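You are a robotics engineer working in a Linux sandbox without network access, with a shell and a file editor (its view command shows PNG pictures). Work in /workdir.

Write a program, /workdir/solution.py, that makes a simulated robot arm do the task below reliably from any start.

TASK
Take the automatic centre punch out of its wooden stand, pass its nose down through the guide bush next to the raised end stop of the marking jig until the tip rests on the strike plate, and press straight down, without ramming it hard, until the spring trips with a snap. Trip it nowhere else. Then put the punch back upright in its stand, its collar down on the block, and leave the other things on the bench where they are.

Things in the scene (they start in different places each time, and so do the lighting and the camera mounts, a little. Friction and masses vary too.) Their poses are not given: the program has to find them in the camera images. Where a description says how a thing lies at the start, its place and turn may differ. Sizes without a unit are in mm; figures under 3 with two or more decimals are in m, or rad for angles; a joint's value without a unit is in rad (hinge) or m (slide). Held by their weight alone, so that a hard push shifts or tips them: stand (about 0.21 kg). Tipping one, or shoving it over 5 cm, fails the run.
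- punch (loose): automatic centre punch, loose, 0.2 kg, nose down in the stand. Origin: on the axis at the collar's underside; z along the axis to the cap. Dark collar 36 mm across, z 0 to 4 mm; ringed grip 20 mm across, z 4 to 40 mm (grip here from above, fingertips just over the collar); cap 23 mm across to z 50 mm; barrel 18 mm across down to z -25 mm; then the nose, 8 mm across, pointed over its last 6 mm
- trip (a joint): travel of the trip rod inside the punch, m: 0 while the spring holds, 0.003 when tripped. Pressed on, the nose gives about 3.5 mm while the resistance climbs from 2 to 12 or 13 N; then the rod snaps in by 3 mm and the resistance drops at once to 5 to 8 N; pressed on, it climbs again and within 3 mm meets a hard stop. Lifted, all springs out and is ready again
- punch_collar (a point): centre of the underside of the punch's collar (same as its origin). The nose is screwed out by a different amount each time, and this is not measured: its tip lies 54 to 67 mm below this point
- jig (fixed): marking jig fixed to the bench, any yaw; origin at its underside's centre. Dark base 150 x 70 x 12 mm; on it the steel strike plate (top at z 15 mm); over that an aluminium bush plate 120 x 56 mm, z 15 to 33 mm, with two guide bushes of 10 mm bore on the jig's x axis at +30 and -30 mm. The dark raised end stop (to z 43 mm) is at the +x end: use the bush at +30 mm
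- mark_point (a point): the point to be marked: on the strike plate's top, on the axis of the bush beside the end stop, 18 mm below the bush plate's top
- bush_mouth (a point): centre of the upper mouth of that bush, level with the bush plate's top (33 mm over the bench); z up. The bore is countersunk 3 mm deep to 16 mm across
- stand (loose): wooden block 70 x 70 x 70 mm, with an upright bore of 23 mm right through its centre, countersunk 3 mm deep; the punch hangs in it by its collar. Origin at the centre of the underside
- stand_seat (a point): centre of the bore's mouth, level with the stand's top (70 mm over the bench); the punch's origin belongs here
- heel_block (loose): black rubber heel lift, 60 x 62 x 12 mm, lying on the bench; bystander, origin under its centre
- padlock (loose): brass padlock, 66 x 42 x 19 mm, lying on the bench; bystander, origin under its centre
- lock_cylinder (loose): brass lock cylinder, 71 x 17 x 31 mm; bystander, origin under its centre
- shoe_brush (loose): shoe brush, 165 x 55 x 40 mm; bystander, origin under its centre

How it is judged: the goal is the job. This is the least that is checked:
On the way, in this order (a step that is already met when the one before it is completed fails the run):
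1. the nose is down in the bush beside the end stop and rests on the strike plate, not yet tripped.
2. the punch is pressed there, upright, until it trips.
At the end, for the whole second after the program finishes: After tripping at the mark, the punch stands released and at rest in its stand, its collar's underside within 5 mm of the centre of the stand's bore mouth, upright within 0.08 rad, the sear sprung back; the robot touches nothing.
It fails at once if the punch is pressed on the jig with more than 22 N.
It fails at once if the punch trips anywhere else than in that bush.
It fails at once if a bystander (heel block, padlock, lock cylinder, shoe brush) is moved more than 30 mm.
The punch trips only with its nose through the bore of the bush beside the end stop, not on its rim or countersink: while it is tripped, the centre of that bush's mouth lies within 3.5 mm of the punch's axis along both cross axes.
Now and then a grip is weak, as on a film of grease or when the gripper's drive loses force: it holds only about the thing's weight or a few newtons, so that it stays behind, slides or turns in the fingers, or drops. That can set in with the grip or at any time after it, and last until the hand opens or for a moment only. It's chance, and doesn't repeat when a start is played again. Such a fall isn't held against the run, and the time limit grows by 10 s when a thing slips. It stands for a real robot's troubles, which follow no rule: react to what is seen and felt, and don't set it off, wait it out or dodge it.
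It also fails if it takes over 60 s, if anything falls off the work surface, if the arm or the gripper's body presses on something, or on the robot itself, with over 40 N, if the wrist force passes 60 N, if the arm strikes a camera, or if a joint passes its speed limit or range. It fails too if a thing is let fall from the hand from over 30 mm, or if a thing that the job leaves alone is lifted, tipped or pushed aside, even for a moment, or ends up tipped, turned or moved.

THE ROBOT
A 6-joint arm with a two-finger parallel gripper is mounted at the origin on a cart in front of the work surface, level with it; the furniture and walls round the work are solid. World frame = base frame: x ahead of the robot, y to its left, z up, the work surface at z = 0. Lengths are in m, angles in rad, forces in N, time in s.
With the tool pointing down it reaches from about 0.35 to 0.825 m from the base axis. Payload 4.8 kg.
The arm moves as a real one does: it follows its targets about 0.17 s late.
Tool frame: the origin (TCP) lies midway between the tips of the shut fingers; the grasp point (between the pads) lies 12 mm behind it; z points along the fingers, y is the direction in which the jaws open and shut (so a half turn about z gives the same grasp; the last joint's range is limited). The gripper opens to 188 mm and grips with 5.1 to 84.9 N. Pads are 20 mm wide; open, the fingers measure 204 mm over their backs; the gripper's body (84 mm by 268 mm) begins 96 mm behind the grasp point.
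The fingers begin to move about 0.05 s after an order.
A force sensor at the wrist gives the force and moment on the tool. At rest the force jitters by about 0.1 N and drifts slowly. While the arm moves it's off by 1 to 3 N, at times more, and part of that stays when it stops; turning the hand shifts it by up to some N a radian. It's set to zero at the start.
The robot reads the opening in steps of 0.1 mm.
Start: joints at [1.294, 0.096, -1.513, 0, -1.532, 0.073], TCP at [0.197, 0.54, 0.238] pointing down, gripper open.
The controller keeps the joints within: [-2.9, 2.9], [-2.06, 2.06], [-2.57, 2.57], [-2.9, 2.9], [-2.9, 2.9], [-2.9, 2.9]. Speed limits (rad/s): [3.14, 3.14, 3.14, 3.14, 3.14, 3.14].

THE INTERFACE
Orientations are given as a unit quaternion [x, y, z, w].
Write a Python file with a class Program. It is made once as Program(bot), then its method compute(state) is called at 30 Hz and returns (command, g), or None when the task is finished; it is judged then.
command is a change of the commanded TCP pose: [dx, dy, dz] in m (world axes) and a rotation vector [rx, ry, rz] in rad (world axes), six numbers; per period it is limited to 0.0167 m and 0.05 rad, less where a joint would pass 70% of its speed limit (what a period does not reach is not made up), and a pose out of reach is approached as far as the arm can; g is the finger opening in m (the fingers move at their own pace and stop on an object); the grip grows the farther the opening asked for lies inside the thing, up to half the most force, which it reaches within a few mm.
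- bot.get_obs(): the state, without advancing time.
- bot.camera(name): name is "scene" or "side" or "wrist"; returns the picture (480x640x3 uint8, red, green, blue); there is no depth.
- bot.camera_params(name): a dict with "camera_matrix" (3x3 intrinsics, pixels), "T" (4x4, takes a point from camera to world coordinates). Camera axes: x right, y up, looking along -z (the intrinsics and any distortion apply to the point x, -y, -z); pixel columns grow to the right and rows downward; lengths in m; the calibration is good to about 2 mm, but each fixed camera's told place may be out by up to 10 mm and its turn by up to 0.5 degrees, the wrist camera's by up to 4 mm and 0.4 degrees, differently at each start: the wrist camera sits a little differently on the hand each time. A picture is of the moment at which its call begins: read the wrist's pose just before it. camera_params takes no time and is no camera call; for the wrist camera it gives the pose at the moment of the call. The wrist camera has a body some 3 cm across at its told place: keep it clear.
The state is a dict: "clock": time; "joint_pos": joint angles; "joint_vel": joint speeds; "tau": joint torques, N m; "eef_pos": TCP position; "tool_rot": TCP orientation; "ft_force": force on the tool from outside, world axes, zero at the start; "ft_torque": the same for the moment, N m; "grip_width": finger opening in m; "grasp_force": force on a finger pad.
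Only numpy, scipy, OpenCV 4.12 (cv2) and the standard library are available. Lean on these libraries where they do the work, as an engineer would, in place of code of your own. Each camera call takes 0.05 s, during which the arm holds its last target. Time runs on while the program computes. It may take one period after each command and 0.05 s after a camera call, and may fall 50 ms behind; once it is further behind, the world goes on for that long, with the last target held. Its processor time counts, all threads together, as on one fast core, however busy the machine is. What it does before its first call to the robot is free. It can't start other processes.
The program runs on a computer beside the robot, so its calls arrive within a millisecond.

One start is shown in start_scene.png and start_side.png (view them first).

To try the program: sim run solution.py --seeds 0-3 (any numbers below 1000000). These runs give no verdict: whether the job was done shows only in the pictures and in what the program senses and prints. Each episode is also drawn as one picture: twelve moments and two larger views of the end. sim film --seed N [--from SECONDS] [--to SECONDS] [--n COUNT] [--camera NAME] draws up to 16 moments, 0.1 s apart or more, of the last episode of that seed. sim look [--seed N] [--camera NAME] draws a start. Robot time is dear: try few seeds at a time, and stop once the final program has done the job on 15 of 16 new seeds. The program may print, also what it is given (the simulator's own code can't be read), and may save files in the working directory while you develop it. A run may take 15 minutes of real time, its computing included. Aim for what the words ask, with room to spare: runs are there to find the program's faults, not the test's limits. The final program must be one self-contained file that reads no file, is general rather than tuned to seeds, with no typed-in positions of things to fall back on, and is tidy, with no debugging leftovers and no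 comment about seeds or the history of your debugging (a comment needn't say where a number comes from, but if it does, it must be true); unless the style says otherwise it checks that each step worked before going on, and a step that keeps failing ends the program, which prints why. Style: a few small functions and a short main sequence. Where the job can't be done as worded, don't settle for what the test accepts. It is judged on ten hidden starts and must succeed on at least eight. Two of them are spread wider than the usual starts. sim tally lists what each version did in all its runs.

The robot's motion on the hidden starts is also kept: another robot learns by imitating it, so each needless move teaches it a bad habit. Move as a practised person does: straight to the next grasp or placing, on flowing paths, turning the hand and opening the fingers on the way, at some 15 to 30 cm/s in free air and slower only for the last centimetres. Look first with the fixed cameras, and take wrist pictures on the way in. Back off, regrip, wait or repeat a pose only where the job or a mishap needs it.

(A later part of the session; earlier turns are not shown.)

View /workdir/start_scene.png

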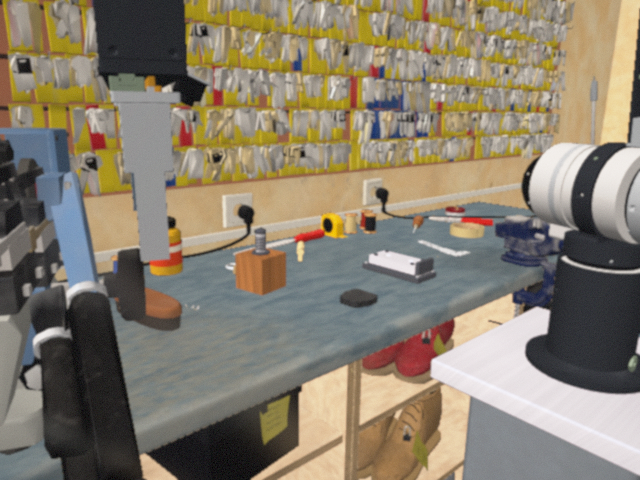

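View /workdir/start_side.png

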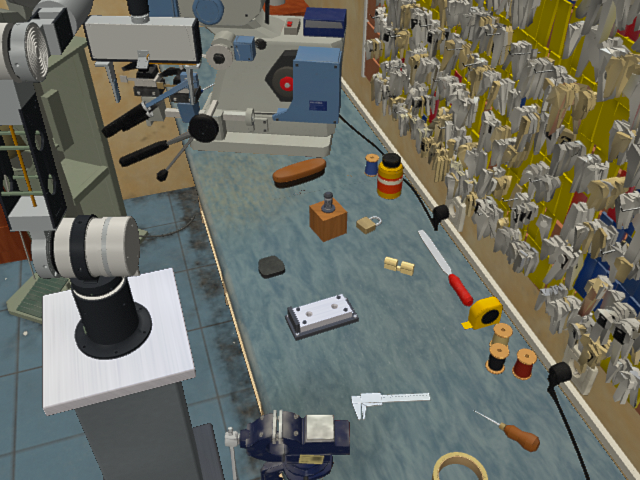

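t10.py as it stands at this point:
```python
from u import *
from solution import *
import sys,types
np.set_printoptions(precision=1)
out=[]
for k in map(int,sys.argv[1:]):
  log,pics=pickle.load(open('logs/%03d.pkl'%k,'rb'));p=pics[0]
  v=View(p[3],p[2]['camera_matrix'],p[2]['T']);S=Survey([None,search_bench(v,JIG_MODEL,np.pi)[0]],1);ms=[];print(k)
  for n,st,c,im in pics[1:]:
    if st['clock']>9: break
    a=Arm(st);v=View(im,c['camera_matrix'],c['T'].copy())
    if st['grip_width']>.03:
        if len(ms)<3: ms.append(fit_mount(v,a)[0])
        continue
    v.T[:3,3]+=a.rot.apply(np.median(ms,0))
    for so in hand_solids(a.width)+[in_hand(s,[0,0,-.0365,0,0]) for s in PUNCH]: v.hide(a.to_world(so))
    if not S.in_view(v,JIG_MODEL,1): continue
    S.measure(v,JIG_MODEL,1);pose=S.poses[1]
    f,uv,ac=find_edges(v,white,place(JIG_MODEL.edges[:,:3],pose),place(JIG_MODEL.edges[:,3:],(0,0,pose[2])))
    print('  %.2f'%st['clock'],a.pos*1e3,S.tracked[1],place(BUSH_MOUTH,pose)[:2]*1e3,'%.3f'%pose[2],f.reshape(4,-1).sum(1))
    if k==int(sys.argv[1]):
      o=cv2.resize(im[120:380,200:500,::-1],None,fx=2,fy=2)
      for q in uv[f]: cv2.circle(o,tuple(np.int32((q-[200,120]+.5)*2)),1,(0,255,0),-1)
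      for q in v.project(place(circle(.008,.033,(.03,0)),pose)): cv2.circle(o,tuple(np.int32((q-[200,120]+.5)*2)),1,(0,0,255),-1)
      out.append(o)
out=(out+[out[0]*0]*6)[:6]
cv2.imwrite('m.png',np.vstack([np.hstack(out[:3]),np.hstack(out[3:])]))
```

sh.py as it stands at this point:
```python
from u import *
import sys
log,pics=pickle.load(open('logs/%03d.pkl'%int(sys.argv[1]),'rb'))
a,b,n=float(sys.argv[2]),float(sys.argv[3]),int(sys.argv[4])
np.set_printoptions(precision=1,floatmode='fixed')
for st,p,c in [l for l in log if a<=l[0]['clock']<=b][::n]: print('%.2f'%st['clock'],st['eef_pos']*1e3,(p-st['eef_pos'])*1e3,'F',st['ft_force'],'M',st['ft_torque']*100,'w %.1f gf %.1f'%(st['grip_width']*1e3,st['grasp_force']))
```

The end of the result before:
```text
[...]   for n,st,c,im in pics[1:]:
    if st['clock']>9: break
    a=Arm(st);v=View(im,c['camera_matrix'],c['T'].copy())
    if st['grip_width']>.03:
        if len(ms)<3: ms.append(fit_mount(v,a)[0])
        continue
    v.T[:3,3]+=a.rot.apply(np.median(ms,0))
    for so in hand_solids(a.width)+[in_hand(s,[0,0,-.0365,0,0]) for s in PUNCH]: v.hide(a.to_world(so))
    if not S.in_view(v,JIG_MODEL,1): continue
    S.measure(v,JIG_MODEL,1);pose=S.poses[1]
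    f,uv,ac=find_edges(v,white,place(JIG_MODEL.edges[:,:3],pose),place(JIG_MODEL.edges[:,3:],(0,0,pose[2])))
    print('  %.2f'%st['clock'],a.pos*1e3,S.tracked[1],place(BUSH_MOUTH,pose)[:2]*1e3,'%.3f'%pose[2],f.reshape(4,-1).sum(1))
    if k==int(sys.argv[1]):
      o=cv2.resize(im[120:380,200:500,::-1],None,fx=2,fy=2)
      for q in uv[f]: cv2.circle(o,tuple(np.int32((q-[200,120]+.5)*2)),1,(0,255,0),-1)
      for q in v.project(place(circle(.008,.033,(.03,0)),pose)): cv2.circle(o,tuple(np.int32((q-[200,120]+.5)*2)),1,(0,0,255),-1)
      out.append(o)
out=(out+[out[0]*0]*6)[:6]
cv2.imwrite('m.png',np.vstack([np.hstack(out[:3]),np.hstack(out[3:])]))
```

```bash
cd /workdir && python3 t10.py 26 20 23 24 25 27 28 29 30; python3 sh.py 26 6 10 2
```

View /workdir/m.png

```text
26
  5.07 [485.5 102.  181.8] True [ 552.8 -192.5] 5.303 [12 12  0  0]
  5.38 [499.2  22.5 177.7] True [ 554.8 -190.9] 5.324 [12 12 12 12]
  5.70 [520.9 -53.  177.2] True [ 555.6 -190.8] 5.324 [12 12 12 12]
  6.02 [ 542.4 -126.9  177.2] True [ 556.8 -190.9] 5.335 [ 0  8 12 12]
  6.33 [ 556.9 -184.2  157.9] True [ 557.  -189.1] 5.336 [ 0 12 12 12]
  6.65 [ 559.8 -191.5  122.8] False [ 557.  -189.1] 5.336 [ 0  0 11  8]
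20
  5.08 [470.   75.4 166.4] False [ 475.  -162.8] 0.454 [0 0 5 4]
  5.39 [471.6   0.9 178.9] False [ 475.  -162.8] 0.454 [0 0 5 2]
  5.71 [471.8 -78.8 180.2] True [ 469.3 -174.5] 0.472 [12 12 12 12]
  6.03 [ 472.9 -149.4  171.3] True [ 469.2 -174. ] 0.475 [12  5 12 12]
  6.34 [ 470.6 -173.7  134.2] True [ 469.4 -171.8] 0.479 [12  0 12 12]
23
  5.45 [580.4  54.2 179.7] True [ 612.7 -163. ] 1.568 [ 0  0 12 12]
  5.77 [591.5 -22.7 181.7] True [ 611.4 -162.9] 1.550 [12 12 12 12]
  6.08 [604.  -98.  179.5] True [ 610.4 -162.9] 1.549 [12 12 12 12]
  6.40 [ 611.  -155.6  159.6] True [ 609.8 -162.7] 1.549 [12 12 12  0]
  6.72 [ 611.3 -163.8  122. ] True [ 609.7 -162.7] 1.550 [12 12 12  0]
  8.07 [ 610.2 -162.5   86.3] True [ 609.8 -162.7] 1.549 [12 12 12  0]
24
  5.47 [485.7  -4.4 180.6] True [ 633.  -260.3] 5.725 [12 12  0  0]
  5.78 [525.5 -68.9 178.9] True [ 632.2 -260.2] 5.724 [12 12 12 12]
  6.10 [ 568.  -134.9  177.7] True [ 631.3 -260.2] 5.724 [12 12 12 12]
  6.42 [ 605.6 -202.5  177. ] True [ 630.5 -260.3] 5.723 [ 8  0 12 12]
  6.73 [ 630.4 -252.7  158.2] True [ 630.1 -260.4] 5.723 [ 0  0 12 12]
  7.05 [ 632.9 -261.7  122.4] True [ 630.1 -260.3] 5.723 [ 0  0 12 12]
  8.60 [ 631.2 -259.6   81.2] False [ 630.1 -260.3] 5.723 [ 0  0 12 12]
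25
  5.03 [455.3  40.2 168.3] False [ 632.7 -169.5] 1.885 [0 0 0 5]
  5.35 [503.3 -15.  181.1] False [ 632.7 -169.5] 1.885 [0 0 1 0]
  5.67 [556.6 -74.8 179.8] True [ 639.5 -186.3] 1.915 [12 12 12 12]
  5.98 [ 610.4 -140.7  177.9] True [ 638.9 -186.4] 1.913 [12 12 12 12]
  6.30 [ 638.8 -182.6  151.5] True [ 638.7 -186.5] 1.913 [12 12 12  0]
  6.62 [ 641.1 -187.9  118.7] True [ 638.7 -186.4] 1.914 [12 12 12  0]
  8.43 [ 639.3 -185.6   74.6] True [ 638.9 -186.4] 1.914 [12 12 10  0]
27
  5.42 [510.9  46.1 180.7] False [ 450.3 -176.4] 0.628 [0 0 0 0]
  5.73 [489.6 -32.4 178.8] True [ 459.7 -177.1] 0.651 [12 10 12 12]
  6.04 [475.8 -93.5 178. ] True [ 459.2 -176.6] 0.650 [12 12 12 12]
  6.36 [ 465.4 -154.2  171.2] True [ 458.7 -176.1] 0.650 [12 11 12 12]
  6.67 [ 458.5 -176.7  131.6] True [ 458.6 -175.8] 0.650 [12  0 12 12]
  8.22 [ 459.1 -174.9   82.6] False [ 458.6 -175.8] 0.650 [ 7  0 12  0]
28
  5.98 [611.6 -30.2 182.9] False [ 519.2 -159.6] 3.944 [0 1 0 0]
  6.30 [567.  -92.5 180.7] True [ 523.2 -151.3] 3.982 [12 12 12 12]
  6.62 [ 532.  -141.6  165.6] True [ 523.1 -150.9] 3.981 [12 12  0 12]
  6.93 [ 524.4 -153.1  129.6] True [ 522.9 -150.9] 3.981 [12 12  0 12]
  8.38 [ 523.7 -150.2   85.2] True [ 522.9 -150.9] 3.981 [12 12  0 12]
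29
  5.59 [563.9  -8.9 179. ] True [ 556.6 -198.8] 1.880 [ 0  0 12 12]
  5.91 [557.5 -84.4 177.9] True [ 555.8 -198.7] 1.879 [12 12 12 12]
  6.22 [ 557.3 -155.8  176.4] True [ 555.1 -198.3] 1.882 [12 12 12 12]
  6.54 [ 558.  -197.8  147.8] True [ 554.7 -197.6] 1.882 [12 12 12  0]
  6.86 [ 554.5 -199.5  113.5] True [ 554.4 -197.3] 1.882 [12 12 12  0]
  8.41 [ 554.9 -197.2   78.7] True [ 554.4 -197.4] 1.882 [12 12 10  0]
30
  5.66 [481.7  25.7 179.8] True [ 418.8 -201.6] 4.943 [ 0 12 12 12]
  5.97 [463.2 -49.3 178. ] True [ 417.9 -201.7] 4.943 [12 12 12 12]
  6.29 [ 444.1 -124.8  177.1] True [ 416.9 -201.6] 4.944 [ 0  0 12 12]
  6.61 [ 424.1 -184.7  170.2] True [ 416.1 -201.5] 4.944 [ 0 12 12 12]
  6.92 [ 416.9 -202.7  128. ] True [ 415.7 -201.4] 4.944 [ 0 10 11 12]
6.02 [ 542.4 -126.9  177.2] [ 10.1 -48.7  -6.4] F [ 1.0  3.5 -0.5] M [42.8 -9.4 -0.6] w 20.1 gf 42.4
6.13 [ 549.2 -156.7  175.4] [  6.1 -28.6 -12.9] F [-0.9 -1.6 -0.4] M [-11.9   0.4  -0.3] w 20.2 gf 42.4
6.20 [ 549.8 -167.8  173.0] [  6.9 -22.0 -21.1] F [-1.0 -2.5  1.1] M [-45.6  15.2  -0.2] w 20.2 gf 42.4
6.27 [ 552.6 -175.2  166.8] [  4.3 -15.5 -25.2] F [ 0.9  3.4 -0.6] M [ 41.8 -11.2  -0.6] w 20.1 gf 42.4
6.33 [ 556.9 -184.2  157.9] [  0.3  -5.9 -25.2] F [-0.9 -1.8 -0.9] M [-27.5   6.1  -0.7] w 20.2 gf 42.4
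6.45 [ 561.6 -191.1  144.6] [ -4.2   1.6 -19.3] F [ 0.5  0.4 -2.3] M [-1.2 -2.6  0.2] w 20.2 gf 42.4
6.52 [ 561.3 -192.0  137.4] [ -3.8   2.8 -18.3] F [-1.1 -0.5 -1.1] M [-6.4  1.3 -1.1] w 20.2 gf 42.4
6.58 [ 560.9 -191.8  130.1] [ -3.4   2.7 -15.7] F [ 0.4 -1.0 -1.1] M [-2.6 -2.1 -0.2] w 20.2 gf 42.4
6.65 [ 559.8 -191.5  122.8] [ -2.3   2.4 -11.7] F [ 0.0  0.3 -1.6] M [-0.8  0.4 -1.0] w 20.2 gf 42.4
6.77 [ 558.0 -191.0  113.2] [-0.4  1.9 -3.6] F [-1.0  0.2 -2.8] M [-1.5  1.6 -1.4] w 20.2 gf 42.4
6.83 [ 557.7 -191.0  110.3] [-0.0  1.9 -2.3] F [-0.7 -0.0 -2.0] M [-4.1  0.4 -1.4] w 20.2 gf 42.4
6.90 [ 557.4 -190.9  108.1] [ 0.3  1.8 -1.8] F [-0.8  0.8 -1.9] M [-0.1 -1.0  0.3] w 20.2 gf 42.4
6.97 [ 557.2 -190.8  106.2] [ 0.5  1.7 -1.7] F [-0.2  0.0 -1.5] M [-4.3  0.5 -0.3] w 20.2 gf 42.4
7.03 [ 557.2 -190.3  104.4] [ 0.5  1.2 -2.0] F [-0.4  0.2 -1.5] M [-2.0 -0.3 -0.5] w 20.2 gf 42.4
7.10 [ 557.3 -189.7  102.8] [ 0.4  0.6 -2.2] F [ 0.1  0.0 -2.1] M [-2.5 -1.0 -0.2] w 20.2 gf 42.4
7.17 [ 557.4 -189.1  101.2] [ 0.2 -0.0 -2.4] F [-0.3 -0.1 -1.5] M [-0.9 -2.2  1.0] w 20.2 gf 42.4
7.23 [ 557.6 -188.6   99.6] [ 0.1 -0.5 -2.7] F [-0.1  0.0 -1.6] M [-0.2 -0.3 -0.2] w 20.2 gf 42.4
7.30 [ 557.6 -188.3   98.0] [ 0.0 -0.8 -2.8] F [-0.2  0.1 -1.5] M [ 2.6  1.5 -1.5] w 20.2 gf 42.4
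7.37 [ 557.4 -188.0   96.4] [ 0.3 -1.1 -3.0] F [-0.0  0.4 -1.6] M [ 8.3  2.1 -0.3] w 20.1 gf 42.4
7.43 [ 556.6 -187.7   94.9] [ 1.1 -1.4 -3.1] F [-0.7  1.3 -1.6] M [ 8.6  2.1 -1.4] w 20.1 gf 42.4
7.50 [ 556.1 -187.3   93.3] [ 1.6 -1.8 -3.2] F [-0.2  0.8 -1.5] M [12.5  0.9 -0.1] w 20.1 gf 42.4
7.57 [ 556.1 -187.2   91.7] [ 1.6 -1.9 -3.3] F [-0.5  0.9 -1.1] M [11.9  9.0 -1.3] w 20.1 gf 42.4
7.63 [ 556.9 -187.1   90.1] [ 0.7 -2.0 -3.3] F [-1.0  0.4 -1.2] M [21.3 16.0 -0.8] w 20.1 gf 42.4
7.70 [ 557.6 -187.0   88.5] [ 0.1 -2.1 -3.3] F [-1.4  0.7 -1.5] M [16.4 29.1  0.3] w 20.1 gf 42.4
7.77 [ 558.1 -187.0   86.9] [-0.5 -2.1 -3.4] F [-1.5  0.7 -1.5] M [14.0 37.0 -0.7] w 20.1 gf 42.4
7.83 [ 558.6 -187.2   85.4] [-0.9 -1.9 -3.5] F [-1.6  0.8 -1.4] M [17.8 37.4  0.2] w 20.1 gf 42.5
7.90 [ 558.9 -187.6   83.9] [-1.3 -1.5 -3.6] F [-1.4  0.6 -1.2] M [23.4 31.7  0.5] w 20.1 gf 42.5
7.97 [ 559.2 -188.0   82.4] [-1.5 -1.1 -3.7] F [-1.1  1.2 -1.2] M [28.8 26.1  0.1] w 20.1 gf 42.5
8.03 [ 559.3 -187.9   81.0] [-1.6 -1.2 -3.8] F [-1.8  1.3  0.6] M [28.0 33.5  0.7] w 20.1 gf 42.5
8.10 [ 559.8 -187.9   80.3] [-2.1 -1.2  0.0] F [-1.9  0.8  3.1] M [19.8 41.9 -1.0] w 20.1 gf 42.5
8.17 [ 559.7 -188.7   79.6] [-2.0 -0.4  0.7] F [-0.9  2.1  3.9] M [58.3  3.0 -0.6] w 20.1 gf 42.5
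8.23 [ 559.8 -189.3   79.8] [-2.1  0.2  0.6] F [0.4 3.0 4.5] M [79.5 -9.4 -1.2] w 20.1 gf 42.4
8.35 [ 559.5 -190.0   79.7] [-1.8  0.9  0.3] F [0.5 4.4 4.2] M [127.3 -18.7  -1.8] w 20.1 gf 42.5
8.42 [ 559.4 -190.3   79.7] [-1.7  1.2 -0.1] F [0.8 5.4 4.4] M [145.1 -24.7  -3.5] w 20.2 gf 42.5
8.48 [ 559.1 -190.5   79.5] [-1.4  1.4 -0.3] F [1.0 5.7 4.7] M [156.0 -35.5  -3.3] w 20.2 gf 42.5
8.55 [ 559.0 -190.4   79.4] [-1.3  1.3 -0.6] F [1.1 5.7 5.3] M [155.0 -40.1  -2.9] w 20.2 gf 42.5
8.62 [ 558.9 -190.5   79.3] [-1.2  1.4 -0.9] F [1.3 5.6 5.5] M [155.1 -43.7  -3.3] w 20.2 gf 42.5
8.68 [ 558.8 -190.5   79.2] [-1.1  1.4 -1.2] F [1.3 5.8 5.9] M [156.7 -42.4  -2.7] w 20.2 gf 42.5
8.75 [ 558.9 -190.5   79.0] [-1.2  1.4 -1.4] F [1.3 5.7 6.0] M [160.7 -38.4  -2.8] w 20.2 gf 42.5
8.82 [ 558.9 -190.5   78.9] [-1.2  1.4 -1.7] F [1.2 5.7 6.4] M [160.3 -36.3  -3.3] w 20.2 gf 42.5
8.88 [ 558.9 -190.5   78.7] [-1.3  1.4 -1.9] F [0.8 5.8 6.9] M [163.3 -32.6  -3.4] w 20.2 gf 42.5
8.95 [ 559.0 -190.5   78.6] [-1.3  1.4 -2.2] F [0.8 6.0 7.4] M [166.0 -28.1  -2.9] w 20.2 gf 42.5
9.02 [ 559.0 -190.5   78.4] [-1.3  1.4 -2.4] F [0.7 6.0 7.8] M [167.0 -24.1  -3.4] w 20.2 gf 42.5
9.08 [ 559.1 -190.5   78.2] [-1.4  1.4 -2.6] F [0.4 6.1 8.7] M [169.2 -21.2  -3.1] w 20.2 gf 42.5
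9.15 [ 559.1 -190.5   77.9] [-1.4  1.4 -2.7] F [0.1 6.2 9.2] M [171.6 -19.6  -3.4] w 20.2 gf 42.5
9.22 [ 559.1 -190.6   77.6] [-1.5  1.5 -2.8] F [0.5 6.1 9.9] M [173.8 -15.8  -2.3] w 20.2 gf 42.5
9.28 [ 559.2 -190.6   77.4] [-1.5  1.5 -3.0] F [ 0.3  6.3 10.5] M [175.8 -12.4  -2.7] w 20.2 gf 42.5
9.35 [ 559.2 -190.6   77.1] [-1.5  1.5 -3.1] F [ 0.2  6.4 11.0] M [178.3  -8.9  -4.5] w 20.2 gf 42.5
9.42 [ 559.3 -190.6   76.9] [-1.6  1.5 -3.2] F [ 0.2  6.4 10.9] M [175.9  -7.6  -4.1] w 20.2 gf 42.5
9.53 [ 559.0 -190.5   75.3] [-1.3  1.4  1.4] F [0.7 6.2 8.0] M [170.0 -23.0  -2.8] w 20.2 gf 42.5
9.60 [ 559.0 -190.5   75.2] [-1.3  1.4  4.0] F [0.7 6.1 7.9] M [170.4 -26.2  -3.4] w 20.2 gf 42.5
9.67 [ 559.0 -190.5   75.3] [-1.3  1.4  5.6] F [0.7 6.0 8.2] M [170.8 -24.6  -2.5] w 20.2 gf 42.5
9.73 [ 558.7 -190.4   75.3] [-1.0  1.3  6.6] F [1.3 6.0 8.1] M [163.3 -47.9  -2.1] w 20.2 gf 42.5
9.80 [ 558.7 -190.4   75.3] [-1.0  1.3  7.0] F [1.4 6.1 7.9] M [162.8 -45.4  -3.1] w 20.2 gf 42.5
9.87 [ 558.7 -190.4   75.6] [-1.1  1.3  7.8] F [1.3 5.8 7.3] M [163.1 -44.9  -2.8] w 20.2 gf 42.5
9.93 [ 558.7 -190.4   75.9] [-1.0  1.3 10.2] F [1.2 6.0 6.5] M [160.9 -44.5  -4.3] w 20.2 gf 42.5
10.00 [ 558.6 -190.4   76.5] [-0.9  1.2 14.4] F [1.4 5.4 4.4] M [152.5 -51.9  -4.5] w 20.2 gf 42.5
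```

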